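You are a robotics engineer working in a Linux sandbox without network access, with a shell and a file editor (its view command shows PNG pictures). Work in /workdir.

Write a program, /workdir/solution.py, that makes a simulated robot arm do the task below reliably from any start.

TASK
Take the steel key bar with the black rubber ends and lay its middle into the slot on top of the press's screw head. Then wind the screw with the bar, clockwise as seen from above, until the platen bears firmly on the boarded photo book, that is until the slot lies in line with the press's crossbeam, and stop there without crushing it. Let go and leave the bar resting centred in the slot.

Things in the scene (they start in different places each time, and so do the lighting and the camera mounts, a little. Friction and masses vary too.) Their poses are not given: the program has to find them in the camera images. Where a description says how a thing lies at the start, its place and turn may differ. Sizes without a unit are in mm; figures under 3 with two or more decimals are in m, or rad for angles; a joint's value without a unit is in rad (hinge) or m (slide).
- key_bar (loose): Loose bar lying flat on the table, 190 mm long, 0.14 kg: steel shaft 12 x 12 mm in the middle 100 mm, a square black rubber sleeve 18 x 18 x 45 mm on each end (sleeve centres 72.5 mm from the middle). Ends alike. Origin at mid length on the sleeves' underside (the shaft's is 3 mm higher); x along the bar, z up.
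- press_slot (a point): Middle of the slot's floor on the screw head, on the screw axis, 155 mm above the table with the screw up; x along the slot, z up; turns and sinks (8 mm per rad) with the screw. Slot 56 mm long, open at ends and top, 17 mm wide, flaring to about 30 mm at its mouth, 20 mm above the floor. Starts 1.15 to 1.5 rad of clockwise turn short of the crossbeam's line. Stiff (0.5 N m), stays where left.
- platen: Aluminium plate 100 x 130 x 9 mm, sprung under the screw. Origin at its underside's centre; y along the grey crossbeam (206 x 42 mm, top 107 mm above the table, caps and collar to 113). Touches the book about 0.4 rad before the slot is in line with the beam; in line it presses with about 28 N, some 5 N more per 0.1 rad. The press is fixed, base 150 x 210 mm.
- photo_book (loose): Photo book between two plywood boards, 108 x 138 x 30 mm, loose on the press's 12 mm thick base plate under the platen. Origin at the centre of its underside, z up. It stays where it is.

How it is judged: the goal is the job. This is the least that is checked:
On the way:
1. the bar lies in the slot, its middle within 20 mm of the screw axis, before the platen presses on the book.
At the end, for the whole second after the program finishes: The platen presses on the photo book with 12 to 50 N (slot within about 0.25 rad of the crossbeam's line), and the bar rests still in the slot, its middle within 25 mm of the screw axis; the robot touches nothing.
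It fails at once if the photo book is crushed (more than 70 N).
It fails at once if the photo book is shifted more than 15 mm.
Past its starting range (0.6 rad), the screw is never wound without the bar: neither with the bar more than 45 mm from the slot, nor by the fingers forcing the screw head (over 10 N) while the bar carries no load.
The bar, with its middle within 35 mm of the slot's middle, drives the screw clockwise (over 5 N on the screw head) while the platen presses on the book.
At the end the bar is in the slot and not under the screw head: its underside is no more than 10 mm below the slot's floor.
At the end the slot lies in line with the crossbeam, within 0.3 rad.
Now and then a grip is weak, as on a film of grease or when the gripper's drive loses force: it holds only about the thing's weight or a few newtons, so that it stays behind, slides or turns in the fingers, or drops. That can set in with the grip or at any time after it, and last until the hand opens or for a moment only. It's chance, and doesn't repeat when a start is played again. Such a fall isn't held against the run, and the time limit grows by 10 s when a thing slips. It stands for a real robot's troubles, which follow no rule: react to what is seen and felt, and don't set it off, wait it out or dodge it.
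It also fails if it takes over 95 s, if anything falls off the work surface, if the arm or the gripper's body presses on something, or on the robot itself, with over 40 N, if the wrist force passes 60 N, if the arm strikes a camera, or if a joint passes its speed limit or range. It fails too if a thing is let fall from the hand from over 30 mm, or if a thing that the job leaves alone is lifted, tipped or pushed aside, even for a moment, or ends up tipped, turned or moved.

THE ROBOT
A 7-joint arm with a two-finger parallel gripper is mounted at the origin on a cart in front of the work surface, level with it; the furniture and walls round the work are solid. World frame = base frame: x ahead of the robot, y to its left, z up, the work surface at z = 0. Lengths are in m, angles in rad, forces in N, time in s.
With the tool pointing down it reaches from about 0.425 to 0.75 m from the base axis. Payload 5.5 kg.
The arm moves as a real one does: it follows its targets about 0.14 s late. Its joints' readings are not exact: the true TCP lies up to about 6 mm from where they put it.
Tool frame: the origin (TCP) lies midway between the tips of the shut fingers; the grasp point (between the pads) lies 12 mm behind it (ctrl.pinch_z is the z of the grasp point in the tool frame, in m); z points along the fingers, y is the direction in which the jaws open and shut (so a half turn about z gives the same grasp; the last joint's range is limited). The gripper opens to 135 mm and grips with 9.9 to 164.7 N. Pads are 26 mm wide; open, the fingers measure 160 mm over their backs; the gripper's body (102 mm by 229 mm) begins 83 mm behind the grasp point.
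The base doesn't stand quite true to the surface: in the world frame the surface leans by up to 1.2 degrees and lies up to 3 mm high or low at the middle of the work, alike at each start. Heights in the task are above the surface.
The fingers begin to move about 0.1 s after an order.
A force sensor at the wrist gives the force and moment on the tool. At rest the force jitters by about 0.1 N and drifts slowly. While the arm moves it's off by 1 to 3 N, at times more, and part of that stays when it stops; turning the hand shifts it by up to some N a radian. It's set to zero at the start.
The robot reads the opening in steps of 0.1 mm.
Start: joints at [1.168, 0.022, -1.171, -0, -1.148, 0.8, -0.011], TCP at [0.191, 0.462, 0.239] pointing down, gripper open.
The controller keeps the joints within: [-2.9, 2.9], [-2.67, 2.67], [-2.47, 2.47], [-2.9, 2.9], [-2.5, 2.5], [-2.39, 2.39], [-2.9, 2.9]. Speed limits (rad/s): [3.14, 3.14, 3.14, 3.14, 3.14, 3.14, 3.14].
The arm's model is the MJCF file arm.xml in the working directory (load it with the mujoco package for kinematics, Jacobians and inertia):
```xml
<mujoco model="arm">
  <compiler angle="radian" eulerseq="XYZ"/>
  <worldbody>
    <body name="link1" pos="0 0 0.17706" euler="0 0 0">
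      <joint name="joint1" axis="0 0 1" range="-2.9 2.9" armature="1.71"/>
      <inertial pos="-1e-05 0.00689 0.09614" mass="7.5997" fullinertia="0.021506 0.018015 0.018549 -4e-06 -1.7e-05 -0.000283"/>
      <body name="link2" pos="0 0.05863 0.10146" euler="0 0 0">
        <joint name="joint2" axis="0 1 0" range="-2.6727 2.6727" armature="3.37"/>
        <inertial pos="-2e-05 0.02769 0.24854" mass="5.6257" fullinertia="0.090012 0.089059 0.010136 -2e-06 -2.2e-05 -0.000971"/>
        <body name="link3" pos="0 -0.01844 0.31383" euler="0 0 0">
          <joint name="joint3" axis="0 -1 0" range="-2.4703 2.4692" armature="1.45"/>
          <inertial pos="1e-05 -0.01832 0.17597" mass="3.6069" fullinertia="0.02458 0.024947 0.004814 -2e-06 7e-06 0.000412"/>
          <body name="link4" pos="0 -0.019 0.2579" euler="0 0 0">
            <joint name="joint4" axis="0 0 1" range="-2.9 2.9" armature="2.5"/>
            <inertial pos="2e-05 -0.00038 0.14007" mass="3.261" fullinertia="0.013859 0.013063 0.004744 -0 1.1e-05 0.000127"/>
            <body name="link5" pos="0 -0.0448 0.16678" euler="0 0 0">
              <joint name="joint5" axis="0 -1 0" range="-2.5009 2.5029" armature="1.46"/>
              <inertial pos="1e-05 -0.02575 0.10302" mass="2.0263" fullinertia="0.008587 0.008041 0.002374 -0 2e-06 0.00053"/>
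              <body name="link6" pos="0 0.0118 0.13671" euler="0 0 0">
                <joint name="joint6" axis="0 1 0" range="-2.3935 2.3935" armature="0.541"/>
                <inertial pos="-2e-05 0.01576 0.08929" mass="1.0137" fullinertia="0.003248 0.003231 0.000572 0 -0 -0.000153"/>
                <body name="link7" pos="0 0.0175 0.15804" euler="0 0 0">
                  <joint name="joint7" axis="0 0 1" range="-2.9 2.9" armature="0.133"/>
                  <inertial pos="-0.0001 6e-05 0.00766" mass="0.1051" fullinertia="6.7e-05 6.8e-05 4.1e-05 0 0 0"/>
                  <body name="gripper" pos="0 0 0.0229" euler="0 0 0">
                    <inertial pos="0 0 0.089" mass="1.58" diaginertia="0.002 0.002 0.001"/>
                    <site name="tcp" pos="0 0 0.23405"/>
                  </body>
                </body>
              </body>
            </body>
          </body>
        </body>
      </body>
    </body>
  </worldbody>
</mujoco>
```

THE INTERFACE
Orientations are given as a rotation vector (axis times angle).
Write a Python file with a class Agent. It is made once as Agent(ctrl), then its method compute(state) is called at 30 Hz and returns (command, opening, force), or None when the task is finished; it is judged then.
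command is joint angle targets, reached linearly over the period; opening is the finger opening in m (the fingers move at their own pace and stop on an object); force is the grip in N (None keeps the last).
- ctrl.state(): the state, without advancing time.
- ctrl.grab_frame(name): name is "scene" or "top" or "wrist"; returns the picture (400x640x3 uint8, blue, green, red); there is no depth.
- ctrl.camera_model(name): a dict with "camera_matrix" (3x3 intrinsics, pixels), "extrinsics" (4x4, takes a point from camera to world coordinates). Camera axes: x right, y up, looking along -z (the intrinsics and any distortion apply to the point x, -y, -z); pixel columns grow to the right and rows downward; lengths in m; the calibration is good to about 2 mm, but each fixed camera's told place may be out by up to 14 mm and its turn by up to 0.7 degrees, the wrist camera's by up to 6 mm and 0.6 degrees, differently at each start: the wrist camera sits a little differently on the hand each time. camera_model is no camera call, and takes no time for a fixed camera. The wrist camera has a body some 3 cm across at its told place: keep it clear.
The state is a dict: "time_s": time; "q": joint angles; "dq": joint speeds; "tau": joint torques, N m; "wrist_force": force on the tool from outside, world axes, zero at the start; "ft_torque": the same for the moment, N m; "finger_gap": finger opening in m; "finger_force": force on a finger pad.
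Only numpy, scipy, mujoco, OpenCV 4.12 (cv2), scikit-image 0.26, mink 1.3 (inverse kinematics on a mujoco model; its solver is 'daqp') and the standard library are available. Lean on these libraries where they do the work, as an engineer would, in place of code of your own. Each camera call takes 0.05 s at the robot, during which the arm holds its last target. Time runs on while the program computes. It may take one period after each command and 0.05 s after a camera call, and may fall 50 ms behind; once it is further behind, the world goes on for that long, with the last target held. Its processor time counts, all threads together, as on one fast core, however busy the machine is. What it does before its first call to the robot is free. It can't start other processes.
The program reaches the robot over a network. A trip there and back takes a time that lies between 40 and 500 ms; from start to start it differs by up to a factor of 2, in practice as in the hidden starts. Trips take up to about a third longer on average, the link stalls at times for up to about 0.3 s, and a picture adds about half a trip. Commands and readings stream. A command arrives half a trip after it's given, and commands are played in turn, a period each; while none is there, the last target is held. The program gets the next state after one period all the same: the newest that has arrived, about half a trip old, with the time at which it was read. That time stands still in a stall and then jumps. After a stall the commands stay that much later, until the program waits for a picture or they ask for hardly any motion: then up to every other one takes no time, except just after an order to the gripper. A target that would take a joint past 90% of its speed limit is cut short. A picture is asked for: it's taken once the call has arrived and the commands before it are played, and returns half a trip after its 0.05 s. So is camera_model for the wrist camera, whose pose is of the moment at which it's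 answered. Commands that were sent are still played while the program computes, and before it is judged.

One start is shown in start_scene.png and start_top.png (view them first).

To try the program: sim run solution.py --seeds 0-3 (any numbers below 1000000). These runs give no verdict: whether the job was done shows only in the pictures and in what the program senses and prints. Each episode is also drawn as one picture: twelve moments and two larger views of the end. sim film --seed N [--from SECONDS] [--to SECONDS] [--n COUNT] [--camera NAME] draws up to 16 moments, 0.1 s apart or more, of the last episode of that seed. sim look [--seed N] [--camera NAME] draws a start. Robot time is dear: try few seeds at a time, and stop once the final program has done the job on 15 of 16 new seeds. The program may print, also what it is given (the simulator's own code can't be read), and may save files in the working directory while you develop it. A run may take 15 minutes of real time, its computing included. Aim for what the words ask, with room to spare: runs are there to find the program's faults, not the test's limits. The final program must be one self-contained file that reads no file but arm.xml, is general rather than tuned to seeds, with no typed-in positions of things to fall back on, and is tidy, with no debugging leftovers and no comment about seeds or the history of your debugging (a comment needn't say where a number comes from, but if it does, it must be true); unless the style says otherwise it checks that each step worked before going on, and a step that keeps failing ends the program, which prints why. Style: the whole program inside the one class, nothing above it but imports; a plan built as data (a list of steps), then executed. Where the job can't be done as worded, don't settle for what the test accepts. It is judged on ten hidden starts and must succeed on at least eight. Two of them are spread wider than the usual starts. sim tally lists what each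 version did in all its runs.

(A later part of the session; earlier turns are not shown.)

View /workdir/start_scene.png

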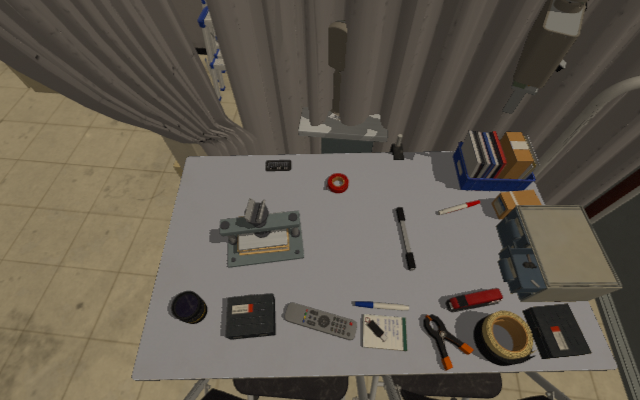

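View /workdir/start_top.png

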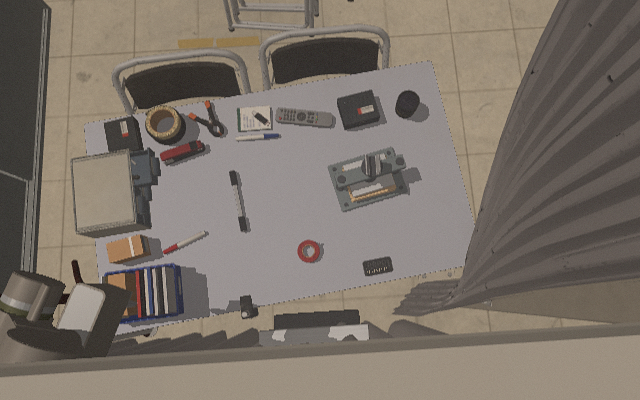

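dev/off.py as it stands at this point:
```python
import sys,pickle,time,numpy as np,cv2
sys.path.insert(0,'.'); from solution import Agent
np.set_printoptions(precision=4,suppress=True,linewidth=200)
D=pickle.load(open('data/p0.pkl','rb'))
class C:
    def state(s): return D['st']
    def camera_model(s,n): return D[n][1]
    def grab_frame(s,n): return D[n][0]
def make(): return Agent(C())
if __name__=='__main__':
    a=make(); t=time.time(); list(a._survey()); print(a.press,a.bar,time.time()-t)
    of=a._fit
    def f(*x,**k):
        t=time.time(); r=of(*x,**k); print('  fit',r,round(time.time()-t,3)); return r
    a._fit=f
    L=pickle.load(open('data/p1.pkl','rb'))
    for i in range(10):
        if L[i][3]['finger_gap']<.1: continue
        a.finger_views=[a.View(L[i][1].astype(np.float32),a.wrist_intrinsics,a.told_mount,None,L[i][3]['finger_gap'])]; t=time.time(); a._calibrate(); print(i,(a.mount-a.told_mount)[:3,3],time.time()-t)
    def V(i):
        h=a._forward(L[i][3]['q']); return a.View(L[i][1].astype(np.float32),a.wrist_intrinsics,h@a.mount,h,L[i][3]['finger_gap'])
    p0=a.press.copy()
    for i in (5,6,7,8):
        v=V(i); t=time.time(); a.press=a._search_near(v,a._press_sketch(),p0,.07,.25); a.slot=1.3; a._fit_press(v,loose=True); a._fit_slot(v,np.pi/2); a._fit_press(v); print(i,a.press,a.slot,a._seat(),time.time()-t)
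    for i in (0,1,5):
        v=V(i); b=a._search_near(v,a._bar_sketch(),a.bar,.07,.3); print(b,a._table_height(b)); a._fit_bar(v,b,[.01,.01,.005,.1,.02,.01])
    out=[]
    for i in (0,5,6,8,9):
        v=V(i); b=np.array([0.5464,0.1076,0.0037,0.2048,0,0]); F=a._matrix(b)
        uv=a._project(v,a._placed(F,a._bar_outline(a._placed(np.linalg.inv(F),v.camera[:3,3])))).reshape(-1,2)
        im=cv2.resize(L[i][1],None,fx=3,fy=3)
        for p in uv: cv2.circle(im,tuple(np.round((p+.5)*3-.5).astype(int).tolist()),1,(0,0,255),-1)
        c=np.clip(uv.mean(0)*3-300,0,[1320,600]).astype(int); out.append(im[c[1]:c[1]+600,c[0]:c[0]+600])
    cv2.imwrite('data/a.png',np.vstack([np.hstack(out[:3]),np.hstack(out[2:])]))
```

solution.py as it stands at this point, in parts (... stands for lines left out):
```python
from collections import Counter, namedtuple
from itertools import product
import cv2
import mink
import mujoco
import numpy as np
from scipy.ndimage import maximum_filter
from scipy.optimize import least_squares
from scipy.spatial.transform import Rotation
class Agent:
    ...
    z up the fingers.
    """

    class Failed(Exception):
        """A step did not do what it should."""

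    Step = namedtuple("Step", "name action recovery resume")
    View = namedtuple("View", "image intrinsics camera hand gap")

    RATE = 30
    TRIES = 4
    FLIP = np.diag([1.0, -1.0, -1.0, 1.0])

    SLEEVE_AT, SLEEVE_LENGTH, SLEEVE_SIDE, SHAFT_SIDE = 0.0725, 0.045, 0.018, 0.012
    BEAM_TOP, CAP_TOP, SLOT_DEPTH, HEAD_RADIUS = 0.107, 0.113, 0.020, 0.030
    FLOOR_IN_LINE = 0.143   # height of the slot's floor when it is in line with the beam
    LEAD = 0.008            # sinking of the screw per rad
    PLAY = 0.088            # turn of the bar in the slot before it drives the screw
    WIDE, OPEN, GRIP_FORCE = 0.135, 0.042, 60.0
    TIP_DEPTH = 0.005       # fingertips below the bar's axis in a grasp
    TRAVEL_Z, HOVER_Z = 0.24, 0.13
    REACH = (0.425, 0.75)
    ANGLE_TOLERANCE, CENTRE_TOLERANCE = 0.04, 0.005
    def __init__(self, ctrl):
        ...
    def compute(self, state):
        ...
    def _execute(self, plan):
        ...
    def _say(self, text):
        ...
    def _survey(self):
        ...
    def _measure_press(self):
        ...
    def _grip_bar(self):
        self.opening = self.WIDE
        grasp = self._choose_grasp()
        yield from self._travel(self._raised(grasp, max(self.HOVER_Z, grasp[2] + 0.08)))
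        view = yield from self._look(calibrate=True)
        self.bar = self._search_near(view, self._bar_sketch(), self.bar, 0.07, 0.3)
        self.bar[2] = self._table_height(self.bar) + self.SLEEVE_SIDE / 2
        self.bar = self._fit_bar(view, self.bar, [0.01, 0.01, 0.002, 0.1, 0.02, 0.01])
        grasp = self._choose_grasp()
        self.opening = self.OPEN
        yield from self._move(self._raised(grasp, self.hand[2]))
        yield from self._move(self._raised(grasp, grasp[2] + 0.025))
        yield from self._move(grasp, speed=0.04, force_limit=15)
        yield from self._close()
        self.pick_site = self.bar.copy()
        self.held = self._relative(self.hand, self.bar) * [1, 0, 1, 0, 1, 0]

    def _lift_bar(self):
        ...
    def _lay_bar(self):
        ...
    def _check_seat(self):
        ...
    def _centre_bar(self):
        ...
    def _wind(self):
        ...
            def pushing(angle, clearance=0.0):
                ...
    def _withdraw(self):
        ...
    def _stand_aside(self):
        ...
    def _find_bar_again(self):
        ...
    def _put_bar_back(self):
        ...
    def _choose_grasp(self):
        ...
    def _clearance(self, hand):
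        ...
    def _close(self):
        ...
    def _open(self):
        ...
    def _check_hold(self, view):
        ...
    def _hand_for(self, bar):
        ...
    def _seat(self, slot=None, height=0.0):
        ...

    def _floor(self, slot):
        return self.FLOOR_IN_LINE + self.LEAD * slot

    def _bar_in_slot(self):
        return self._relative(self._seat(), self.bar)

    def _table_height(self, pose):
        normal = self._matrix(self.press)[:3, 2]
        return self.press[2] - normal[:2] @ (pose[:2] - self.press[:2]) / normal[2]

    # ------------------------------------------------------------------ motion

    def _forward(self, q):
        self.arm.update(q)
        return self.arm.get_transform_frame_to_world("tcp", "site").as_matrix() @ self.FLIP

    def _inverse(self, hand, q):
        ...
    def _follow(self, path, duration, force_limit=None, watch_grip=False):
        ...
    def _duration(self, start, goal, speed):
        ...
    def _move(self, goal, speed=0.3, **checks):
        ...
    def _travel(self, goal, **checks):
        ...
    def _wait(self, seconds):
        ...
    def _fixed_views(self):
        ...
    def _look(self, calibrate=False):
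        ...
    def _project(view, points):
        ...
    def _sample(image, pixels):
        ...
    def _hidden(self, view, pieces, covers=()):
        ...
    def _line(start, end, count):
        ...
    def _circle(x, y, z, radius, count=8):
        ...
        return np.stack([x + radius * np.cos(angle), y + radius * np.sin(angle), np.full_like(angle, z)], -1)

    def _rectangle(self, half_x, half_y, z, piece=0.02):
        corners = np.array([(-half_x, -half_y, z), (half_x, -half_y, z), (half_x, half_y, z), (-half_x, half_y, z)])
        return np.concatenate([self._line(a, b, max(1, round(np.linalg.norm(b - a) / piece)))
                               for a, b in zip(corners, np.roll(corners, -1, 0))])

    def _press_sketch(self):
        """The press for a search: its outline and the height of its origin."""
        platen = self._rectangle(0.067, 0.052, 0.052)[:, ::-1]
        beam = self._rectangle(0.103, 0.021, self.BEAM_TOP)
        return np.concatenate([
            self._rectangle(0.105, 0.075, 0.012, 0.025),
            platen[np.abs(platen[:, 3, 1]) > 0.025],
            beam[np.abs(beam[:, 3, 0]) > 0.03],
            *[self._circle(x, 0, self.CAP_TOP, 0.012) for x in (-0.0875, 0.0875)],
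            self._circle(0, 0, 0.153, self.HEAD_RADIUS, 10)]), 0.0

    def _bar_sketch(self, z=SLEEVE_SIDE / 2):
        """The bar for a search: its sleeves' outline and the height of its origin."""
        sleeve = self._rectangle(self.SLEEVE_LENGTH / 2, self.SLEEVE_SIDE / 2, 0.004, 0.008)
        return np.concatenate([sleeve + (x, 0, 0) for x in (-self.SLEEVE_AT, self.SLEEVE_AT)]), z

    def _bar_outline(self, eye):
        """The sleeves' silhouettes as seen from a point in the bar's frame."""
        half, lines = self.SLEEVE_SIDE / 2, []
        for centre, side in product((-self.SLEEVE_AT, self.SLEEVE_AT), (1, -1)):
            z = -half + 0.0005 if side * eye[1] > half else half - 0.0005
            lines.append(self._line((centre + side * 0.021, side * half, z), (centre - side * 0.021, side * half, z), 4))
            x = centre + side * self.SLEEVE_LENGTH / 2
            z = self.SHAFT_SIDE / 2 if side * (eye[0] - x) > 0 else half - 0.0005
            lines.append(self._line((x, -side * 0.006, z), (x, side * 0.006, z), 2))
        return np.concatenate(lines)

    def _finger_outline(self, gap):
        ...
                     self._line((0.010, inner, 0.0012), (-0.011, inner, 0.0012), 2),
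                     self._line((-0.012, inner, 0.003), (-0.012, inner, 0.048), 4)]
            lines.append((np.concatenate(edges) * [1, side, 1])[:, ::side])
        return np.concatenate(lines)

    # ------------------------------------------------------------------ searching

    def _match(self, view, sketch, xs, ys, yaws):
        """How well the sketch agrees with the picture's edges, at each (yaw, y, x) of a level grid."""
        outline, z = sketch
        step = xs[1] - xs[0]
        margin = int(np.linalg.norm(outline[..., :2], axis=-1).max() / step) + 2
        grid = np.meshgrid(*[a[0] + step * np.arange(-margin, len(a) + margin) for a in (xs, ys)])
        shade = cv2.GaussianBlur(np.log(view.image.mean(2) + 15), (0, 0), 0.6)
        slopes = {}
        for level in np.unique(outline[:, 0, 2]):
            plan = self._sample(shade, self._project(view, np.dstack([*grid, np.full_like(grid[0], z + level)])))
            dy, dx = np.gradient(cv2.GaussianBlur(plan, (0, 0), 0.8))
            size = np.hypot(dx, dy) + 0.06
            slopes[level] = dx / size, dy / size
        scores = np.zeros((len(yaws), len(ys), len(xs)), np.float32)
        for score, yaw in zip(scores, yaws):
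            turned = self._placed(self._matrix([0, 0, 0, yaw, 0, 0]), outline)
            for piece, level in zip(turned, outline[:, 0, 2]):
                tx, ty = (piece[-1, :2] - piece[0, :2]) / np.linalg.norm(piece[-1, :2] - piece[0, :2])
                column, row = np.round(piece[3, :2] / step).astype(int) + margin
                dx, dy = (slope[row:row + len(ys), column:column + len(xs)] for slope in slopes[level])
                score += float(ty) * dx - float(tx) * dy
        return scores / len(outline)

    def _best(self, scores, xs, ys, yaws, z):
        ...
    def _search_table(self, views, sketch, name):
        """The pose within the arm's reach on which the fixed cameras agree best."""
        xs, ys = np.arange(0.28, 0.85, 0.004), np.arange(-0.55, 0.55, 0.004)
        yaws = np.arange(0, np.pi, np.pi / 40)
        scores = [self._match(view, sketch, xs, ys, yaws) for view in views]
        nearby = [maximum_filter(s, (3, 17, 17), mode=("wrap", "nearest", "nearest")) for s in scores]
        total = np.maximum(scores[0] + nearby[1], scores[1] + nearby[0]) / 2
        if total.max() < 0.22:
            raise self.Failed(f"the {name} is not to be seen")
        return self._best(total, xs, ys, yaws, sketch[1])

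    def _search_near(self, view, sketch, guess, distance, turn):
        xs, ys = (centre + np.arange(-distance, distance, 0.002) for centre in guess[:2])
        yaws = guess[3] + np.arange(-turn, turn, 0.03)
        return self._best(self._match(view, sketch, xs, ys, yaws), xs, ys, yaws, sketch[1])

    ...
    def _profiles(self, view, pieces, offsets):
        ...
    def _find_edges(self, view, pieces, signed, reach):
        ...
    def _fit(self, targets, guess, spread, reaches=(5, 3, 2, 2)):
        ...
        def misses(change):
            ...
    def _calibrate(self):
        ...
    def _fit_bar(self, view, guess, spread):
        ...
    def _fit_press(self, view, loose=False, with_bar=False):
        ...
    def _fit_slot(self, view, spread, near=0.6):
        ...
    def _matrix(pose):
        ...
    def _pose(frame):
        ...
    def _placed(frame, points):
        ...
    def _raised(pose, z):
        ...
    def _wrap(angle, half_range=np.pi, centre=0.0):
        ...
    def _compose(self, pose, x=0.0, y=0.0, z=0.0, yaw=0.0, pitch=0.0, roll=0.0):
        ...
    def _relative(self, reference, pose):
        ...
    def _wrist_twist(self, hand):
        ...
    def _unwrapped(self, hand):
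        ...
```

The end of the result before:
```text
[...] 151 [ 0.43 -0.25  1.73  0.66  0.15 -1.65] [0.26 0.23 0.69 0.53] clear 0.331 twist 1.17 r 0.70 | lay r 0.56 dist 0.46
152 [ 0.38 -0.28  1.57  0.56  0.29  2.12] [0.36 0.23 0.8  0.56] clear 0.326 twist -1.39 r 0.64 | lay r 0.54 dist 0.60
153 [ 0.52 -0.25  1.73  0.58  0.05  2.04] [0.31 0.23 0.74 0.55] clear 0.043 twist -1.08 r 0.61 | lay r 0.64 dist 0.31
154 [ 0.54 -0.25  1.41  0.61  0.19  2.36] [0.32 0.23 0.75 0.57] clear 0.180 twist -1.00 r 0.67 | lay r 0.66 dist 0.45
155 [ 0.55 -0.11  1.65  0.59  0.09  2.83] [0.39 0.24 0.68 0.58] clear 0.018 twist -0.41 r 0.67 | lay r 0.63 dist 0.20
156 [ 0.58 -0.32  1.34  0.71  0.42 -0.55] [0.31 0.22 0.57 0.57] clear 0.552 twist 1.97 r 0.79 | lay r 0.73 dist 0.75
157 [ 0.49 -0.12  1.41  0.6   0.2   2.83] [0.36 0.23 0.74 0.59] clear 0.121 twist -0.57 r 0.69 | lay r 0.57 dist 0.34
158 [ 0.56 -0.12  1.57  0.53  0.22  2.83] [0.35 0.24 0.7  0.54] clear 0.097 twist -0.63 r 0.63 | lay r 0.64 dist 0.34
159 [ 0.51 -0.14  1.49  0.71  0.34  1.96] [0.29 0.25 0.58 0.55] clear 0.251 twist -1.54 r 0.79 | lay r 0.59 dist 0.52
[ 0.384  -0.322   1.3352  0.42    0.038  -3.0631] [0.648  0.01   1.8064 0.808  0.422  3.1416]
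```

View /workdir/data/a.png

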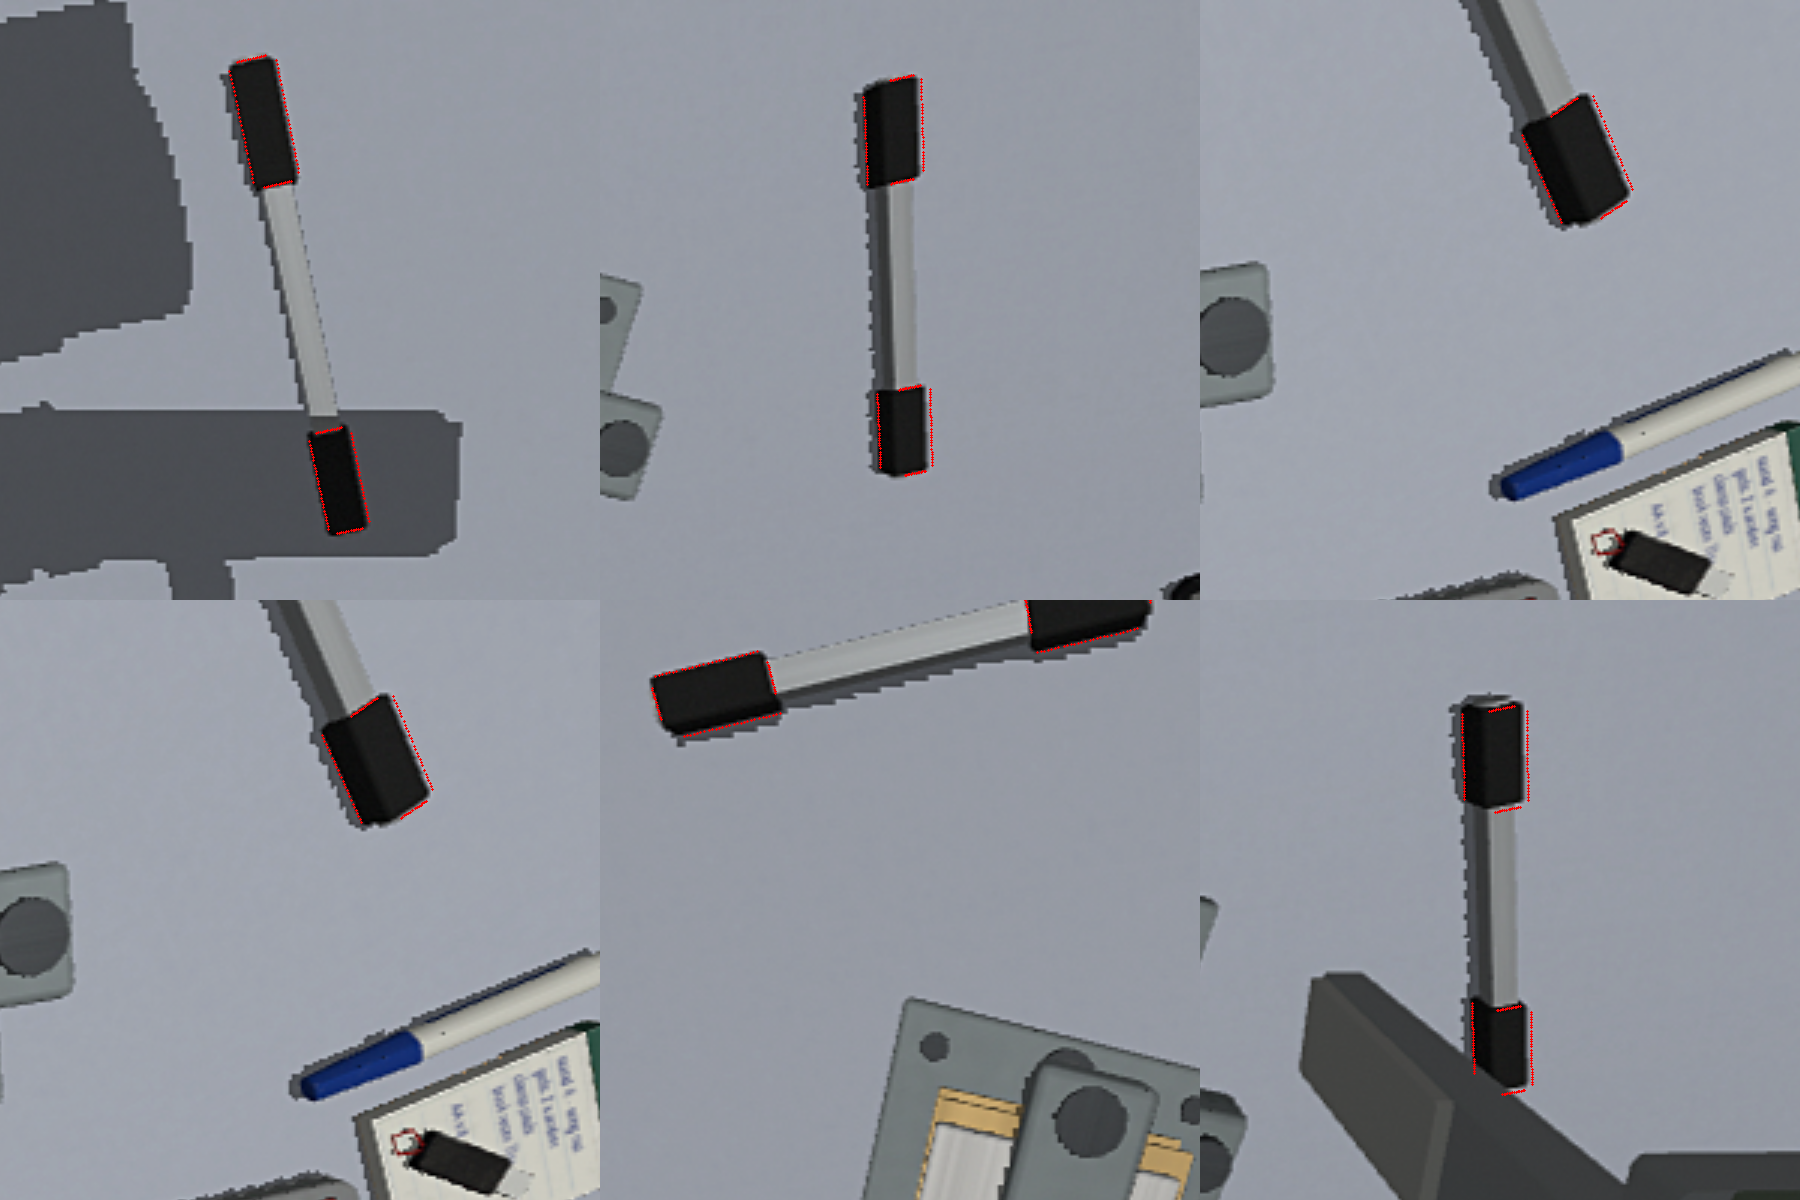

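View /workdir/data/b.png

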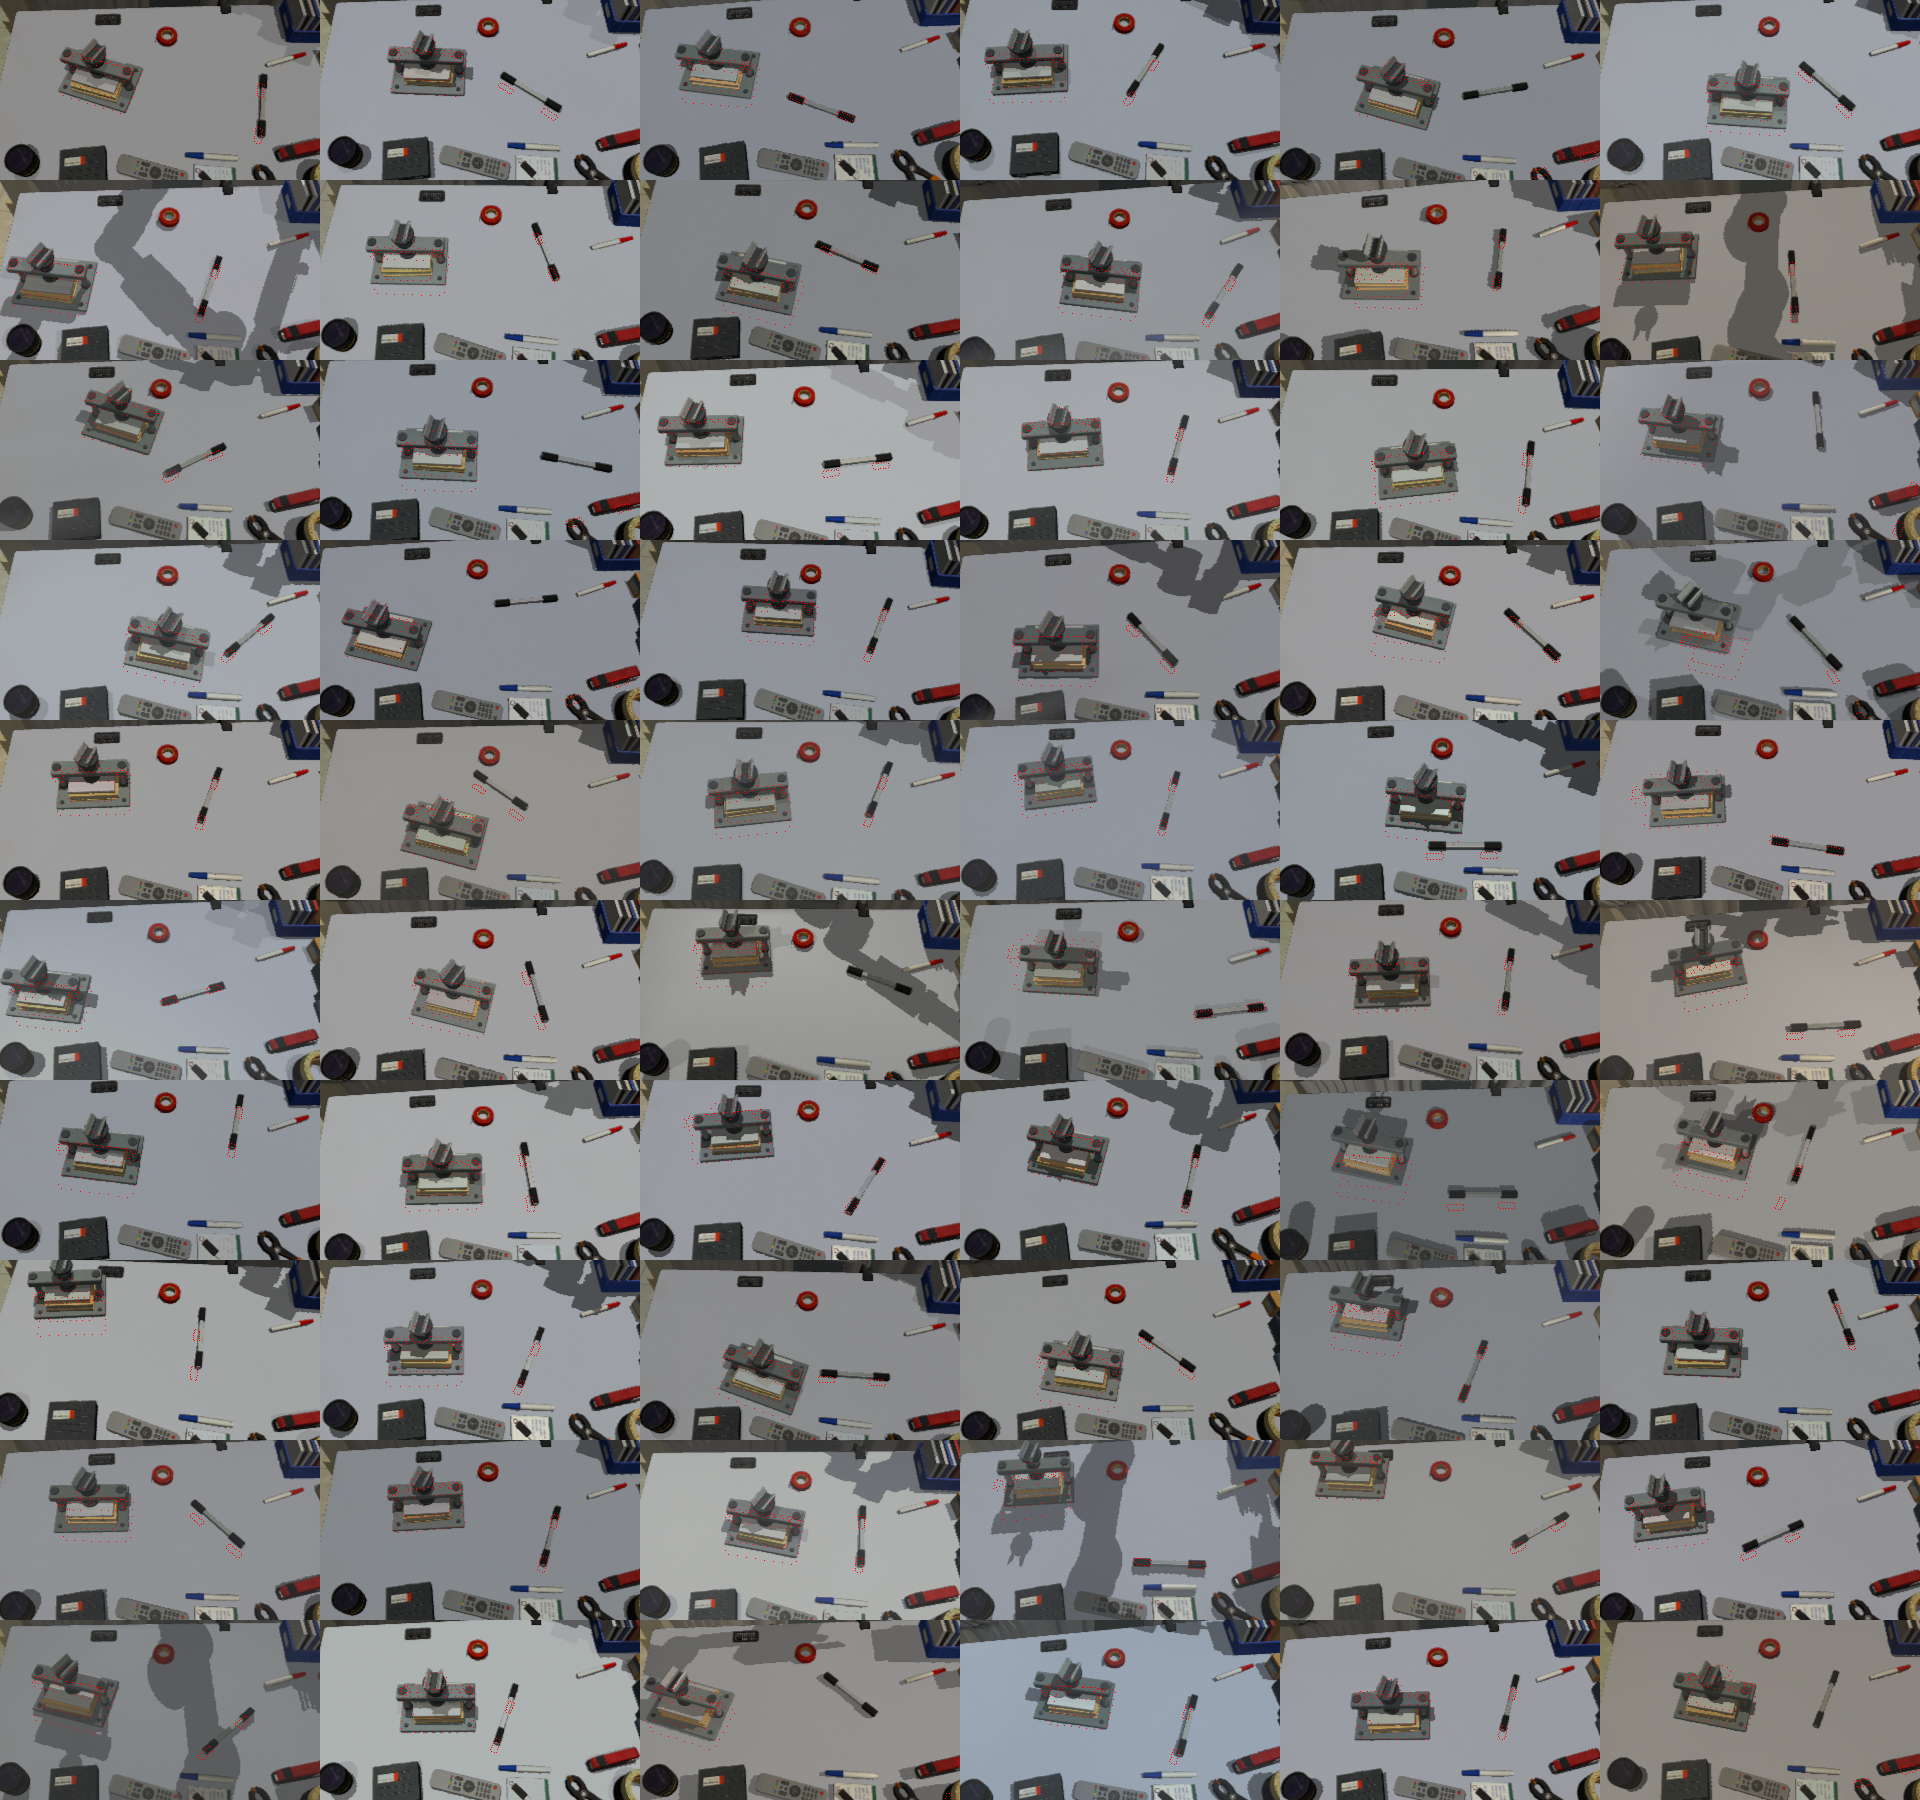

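```bash
cd /workdir; python - <<'E'
import re
s=open('solution.py').read()
a=s.index('    def _press_sketch'); b=s.index('    def _bar_outline')
s=s[:a]+'''    def _press_sketch(self):
        base = self._rectangle(0.105, 0.075, 0.012, 0.04)
        platen = self._rectangle(0.067, 0.052, 0.052, 0.03)[:, ::-1]
        beam = self._rectangle(0.103, 0.021, self.BEAM_TOP, 0.03)
        parts = [self._circle(0, 0, 0.153, self.HEAD_RADIUS)]
        for side in (1, -1):
            parts += [base[side * base[:, 3, 0] > 0.1], base[side * base[:, 3, 1] > 0.07],
                      platen[side * platen[:, 3, 1] > 0.025], beam[side * beam[:, 3, 0] > 0.04],
                      self._circle(side * 0.0875, 0, self.CAP_TOP, 0.010, 4)]
        return self.Sketch(parts, z=0.0, caution=0.3)

    def _bar_sketch(self, z=SLEEVE_SIDE / 2):
        sleeve = self._rectangle(self.SLEEVE_LENGTH / 2, self.SLEEVE_SIDE / 2, 0.0, 0.014)
        sides = np.split(sleeve, [3, 4, 7])
        return self.Sketch([side + (x, 0, 0) for side in sides for x in (-self.SLEEVE_AT, self.SLEEVE_AT)],
                           z=z, caution=1.5)

'''+s[b:]
a=s.index('    def _match'); b=s.index('    def _best')
s=s[:a]+'''    def _match(self, view, sketch, xs, ys, yaws, width):
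        """The contrast across the sketch's parts at each (yaw, y, x) of a level grid, less if it is uneven."""
        step = xs[1] - xs[0]
        margin = round((max(np.linalg.norm(part[..., :2], axis=-1).max() for part in sketch.parts) + width) / step) + 1
        grid = np.meshgrid(*[a[0] + step * np.arange(-margin, len(a) + margin) for a in (xs, ys)])
        shade = cv2.GaussianBlur(np.log(view.image.max(2) + 15), (0, 0), 0.7)
        plans = {level: self._sample(shade, self._project(view, np.dstack([*grid, 0 * grid[0] + sketch.z + level])))
                 for level in {part[0, 0, 2] for part in sketch.parts}}
        scores = []
        for yaw in yaws:
            turn = self._matrix([0, 0, 0, yaw, 0, 0])
            contrasts = np.zeros((len(sketch.parts), len(ys), len(xs)), np.float32)
            for contrast, part in zip(contrasts, sketch.parts):
                plan, pieces = plans[part[0, 0, 2]], self._placed(turn, part)[..., :2]
                right = (pieces[:, -1] - pieces[:, 0])[:, ::-1] * [1, -1]
                right *= width / np.linalg.norm(right, axis=1, keepdims=True)
                cells = np.round(np.hstack([pieces[:, 3] + right, pieces[:, 3] - right]) / step).astype(int) + margin
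                for i, j, k, l in cells:
                    contrast += plan[j:j + len(ys), i:i + len(xs)] - plan[l:l + len(ys), k:k + len(xs)]
                contrast /= len(part)
            contrasts /= np.abs(contrasts) + 0.3
            scores.append(contrasts.mean(0) - sketch.caution * contrasts.std(0))
        return np.array(scores)

'''+s[b:]
s=s.replace('self._match(view, sketch, xs, ys, yaws) for','self._match(view, sketch, xs, ys, yaws, 0.008) for').replace('self._match(view, sketch, xs, ys, yaws), xs','self._match(view, sketch, xs, ys, yaws, 0.005), xs').replace('sketch[1]','sketch.z').replace('< 0.22','< 0.12')
s=s.replace('    View = namedtuple','    Sketch = namedtuple("Sketch", "parts z caution")\n    View = namedtuple')
s=s.replace("self._table_height(self.bar) +","self.press[2] +").replace("[0.01, 0.01, 0.002, 0.1, 0.02, 0.01]","[0.01, 0.01, 0.005, 0.1, 0.02, 0.01]")
a=s.index('    def _table_height'); b=s.index('    # ------------------------------------------------------------------ motion'); s=s[:a]+s[b:]
open('solution.py','w').write(s)
E
sed -i 's/sk\[0\]\[:,3\]/np.concatenate(sk[0])[:,3]/' dev/coarse.py; sed -i 's/,a._table_height(b)//' dev/off.py; python dev/off.py | tail -20 | cut -c1-150;  python dev/coarse.py | cut -c1-75
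```

```text
  fit (array([0.0941, 0.0149, 0.195 , 0.0044, 0.0016, 0.0065]), np.float64(0.8666666666666667)) 0.009
9 [ 0.0022  0.0035 -0.0015] 0.022420644760131836
  fit (array([ 0.5918, -0.1437, -0.003 ,  1.3249,  0.015 , -0.0035]), np.float64(1.0)) 0.015
  fit (array([ 0.5918, -0.1437, -0.0031,  1.3252,  0.0154, -0.0035]), np.float64(1.0)) 0.009
5 [ 0.5918 -0.1437 -0.0031  1.3252  0.0154 -0.0035] 1.2052036732051055 [ 0.5918 -0.1412  0.1556  2.5305  0.0088  0.0131] 0.09068918228149414
  fit (array([ 0.5912, -0.1426, -0.0034,  1.3264,  0.0155, -0.0031]), np.float64(0.9880952380952381)) 0.015
  fit (array([ 0.5912, -0.1426, -0.0034,  1.3263,  0.0156, -0.0025]), np.float64(1.0)) 0.01
6 [ 0.5912 -0.1426 -0.0034  1.3263  0.0156 -0.0025] 1.2052036732051055 [ 0.5914 -0.1401  0.1552  2.5316  0.0079  0.0137] 0.09087777137756348
  fit (array([ 0.5911, -0.1422, -0.0033,  1.3262,  0.013 , -0.0023]), np.float64(0.9879518072289156)) 0.016
  fit (array([ 0.5911, -0.1423, -0.0031,  1.3262,  0.0129, -0.0028]), np.float64(0.975609756097561)) 0.009
7 [ 0.5911 -0.1423 -0.0031  1.3262  0.0129 -0.0028] 1.1972036732051055 [ 0.5912 -0.1402  0.1555  2.5235  0.0073  0.011 ] 0.09055948257446289
  fit (array([ 0.5917, -0.1416, -0.0022,  1.3269,  0.0212, -0.0053]), np.float64(0.9047619047619048)) 0.015
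  fit (array([ 0.5917, -0.1416, -0.0023,  1.3269,  0.021 , -0.0062]), np.float64(0.9047619047619048)) 0.008
8 [ 0.5917 -0.1416 -0.0023  1.3269  0.021  -0.0062] 1.2052036732051055 [ 0.5915 -0.1382  0.1563  2.5322  0.0133  0.0174] 0.08710026741027832
[0.546  0.106  0.009  0.2356 0.     0.    ]
  fit (array([0.5472, 0.107 , 0.0042, 0.2022, 0.0016, 0.0001]), np.float64(1.0)) 0.01
[0.544  0.106  0.009  0.2356 0.     0.    ]
  fit (array([ 0.5463,  0.1076,  0.0035,  0.2043, -0.0009,  0.0003]), np.float64(1.0)) 0.014
[0.544  0.102  0.009  0.2056 0.     0.    ]
  fit (array([0.5467, 0.1068, 0.0023, 0.2007, 0.001 , 0.0064]), np.float64(1.0)) 0.01
100 [0.84 0.45 0.   0.59 0.28 2.98] [0.34 0.32 0.69 0.51] clear 0.049 twist
101 [ 0.55 -0.17  1.65  0.59  0.13 -2.12] [0.38 0.36 0.74 0.59] clear 0.150
102 [ 0.84  0.45  0.    0.61  0.07 -1.96] [0.35 0.33 0.73 0.54] clear 0.230
103 [ 0.57 -0.25  1.81  0.76  0.32 -0.47] [0.39 0.38 0.59 0.53] clear 0.385
104 [ 0.59 -0.12  1.41  0.72  0.34  1.96] [0.37 0.35 0.51 0.46] clear 0.207
105 [ 0.83  0.45  0.    0.57  0.17 -2.36] [0.37 0.35 0.77 0.66] clear 0.163
106 [ 0.62 -0.32  1.57  0.6   0.13  2.83] [0.36 0.36 0.75 0.57] clear 0.203
107 [ 0.84  0.38  1.73  0.73  0.33 -1.18] [0.37 0.34 0.56 0.46] clear -0.00
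108 [ 0.76  0.44  1.1   0.69  0.43 -0.71] [0.37 0.37 0.58 0.58] clear 0.003
109 [ 0.59 -0.05  1.49  0.76  0.33 -0.47] [0.41 0.33 0.52 0.48] clear 0.196
110 [ 0.85  0.24  2.75  0.78  0.31 -0.47] [0.37 0.36 0.57 0.47] clear 0.015
111 [ 0.51 -0.29  1.65  0.57  0.11 -3.06] [0.42 0.35 0.62 0.51] clear 0.193
112 [ 0.49 -0.11  1.34  0.62  0.11  2.12] [0.4  0.36 0.71 0.59] clear 0.017
113 [0.85 0.38 1.73 0.8  0.35 1.26] [0.35 0.32 0.58 0.48] clear -0.014 twis
114 [ 0.78  0.48  2.28  0.58  0.16 -1.34] [0.37 0.35 0.78 0.57] clear 0.155
115 [ 0.54 -0.15  1.65  0.76  0.32 -0.47] [0.41 0.35 0.54 0.46] clear 0.290
116 [ 0.62 -0.05  1.81  0.6   0.25  2.98] [0.36 0.33 0.7  0.59] clear 0.083
117 [ 0.76  0.28  1.81  0.8   0.33 -1.96] [0.3  0.3  0.46 0.4 ] clear -0.00
118 [ 0.6   0.01  1.41  0.56  0.24 -0.86] [0.37 0.36 0.74 0.55] clear 0.107
119 [ 0.84  0.37  1.73  0.76  0.32 -0.47] [0.36 0.34 0.53 0.4 ] clear 0.014
120 [0.77 0.47 1.02 0.49 0.23 2.75] [0.36 0.34 0.69 0.6 ] clear 0.112 twist
121 [ 0.62 -0.17  1.57  0.59  0.09 -2.43] [0.35 0.34 0.65 0.53] clear 0.088
122 [0.82 0.44 1.96 0.81 0.34 1.26] [0.37 0.33 0.48 0.48] clear 0.023 twist
123 [0.77 0.49 1.1  0.78 0.31 2.67] [0.37 0.35 0.56 0.56] clear 0.069 twist
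124 [ 0.49 -0.21  1.57  0.48  0.14  2.75] [0.4  0.39 0.74 0.57] clear 0.102
125 [ 0.62 -0.1   1.41  0.76  0.32 -0.47] [0.31 0.31 0.53 0.4 ] clear 0.237
126 [0.74 0.43 1.73 0.76 0.32 2.67] [0.36 0.34 0.55 0.45] clear 0.020 twist
127 [ 0.52 -0.19  1.81  0.55  0.15  2.91] [0.41 0.33 0.69 0.47] clear 0.119
128 [ 0.53 -0.04  1.41  0.68  0.07 -1.49] [0.38 0.35 0.75 0.58] clear 0.017
129 [0.85 0.23 2.67 0.67 0.14 1.49] [0.39 0.36 0.79 0.67] clear 0.093 twist
130 [0.77 0.45 1.02 0.55 0.11 1.88] [0.33 0.32 0.6  0.54] clear 0.229 twist
131 [ 0.59 -0.07  1.41  0.55  0.16 -2.91] [0.44 0.39 0.76 0.55] clear 0.023
132 [ 0.46 -0.21  1.81  0.72  0.33  1.96] [0.39 0.31 0.53 0.46] clear 0.318
133 [ 0.53 -0.19  1.65  0.61  0.29 -1.34] [0.36 0.35 0.75 0.45] clear 0.335
134 [ 0.58 -0.15  1.73  0.54  0.18  2.98] [0.45 0.38 0.76 0.59] clear 0.099
135 [ 0.49 -0.15  1.81  0.66  0.19 -1.49] [0.32 0.3  0.63 0.55] clear 0.244
136 [0.84 0.43 0.   0.81 0.34 1.26] [0.41 0.35 0.57 0.52] clear 0.024 twist
137 [ 0.59 -0.11  1.57  0.56  0.13 -3.06] [0.37 0.36 0.62 0.57] clear 0.028
138 [ 0.49 -0.21  1.81  0.6   0.17  2.67] [0.45 0.36 0.75 0.52] clear 0.171
139 [ 0.52 -0.15  1.34  0.61  0.21  2.83] [0.46 0.34 0.69 0.53] clear 0.147
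140 [0.78 0.46 1.1  0.77 0.25 1.18] [0.32 0.3  0.49 0.47] clear 0.091 twist
141 [ 0.72  0.45  1.26  0.64  0.47 -1.02] [0.36 0.32 0.49 0.46] clear 0.003
142 [0.84 0.37 1.73 0.81 0.34 1.26] [0.35 0.34 0.59 0.51] clear -0.014 twis
143 [ 0.6  -0.15  1.65  0.76  0.32 -0.47] [0.37 0.31 0.52 0.45] clear 0.279
144 [ 0.65 -0.09  1.34  0.61  0.16 -1.49] [0.37 0.33 0.76 0.54] clear 0.120
145 [ 0.64 -0.1   1.41  0.56  0.15 -2.28] [0.42 0.39 0.81 0.6 ] clear 0.086
146 [ 0.76  0.37  1.49  0.71  0.11 -2.83] [0.32 0.32 0.52 0.46] clear 0.015
147 [ 0.59 -0.15  1.65  0.72  0.33  1.96] [0.38 0.35 0.55 0.52] clear 0.225
148 [ 0.48 -0.23  1.65  0.53  0.16 -2.36] [0.35 0.32 0.57 0.52] clear 0.234
149 [ 0.49 -0.17  1.73  0.59  0.19  2.83] [0.4  0.35 0.76 0.57] clear 0.158
150 [ 0.55 -0.09  1.41  0.52  0.2   3.14] [0.36 0.34 0.67 0.54] clear 0.064
151 [0.79 0.34 1.65 0.66 0.15 1.49] [0.31 0.29 0.63 0.47] clear 0.114 twist
152 [ 0.41 -0.27  1.49  0.56  0.29  2.12] [0.37 0.37 0.71 0.51] clear 0.318
153 [ 0.48 -0.27  1.65  0.58  0.05  2.04] [0.36 0.31 0.65 0.52] clear 0.067
154 [ 0.51 -0.25  1.34  0.61  0.19  2.36] [0.33 0.3  0.69 0.41] clear 0.192
155 [0.84 0.37 1.73 0.8  0.33 1.18] [0.41 0.36 0.57 0.56] clear -0.012 twis
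156 [ 0.84  0.38  1.73  0.72  0.34 -1.18] [0.34 0.32 0.49 0.48] clear 0.007
157 [0.76 0.48 1.1  0.6  0.2  2.83] [0.34 0.34 0.67 0.57] clear 0.096 twist
158 [ 0.58 -0.13  1.49  0.8   0.34  1.26] [0.37 0.33 0.48 0.42] clear 0.274
159 [0.78 0.27 1.81 0.64 0.47 2.12] [0.34 0.33 0.54 0.51] clear 0.023 twist
[ 0.412  -0.318   0.      0.476   0.05   -3.0631] [0.848  0.486  2.7489 0.8
```

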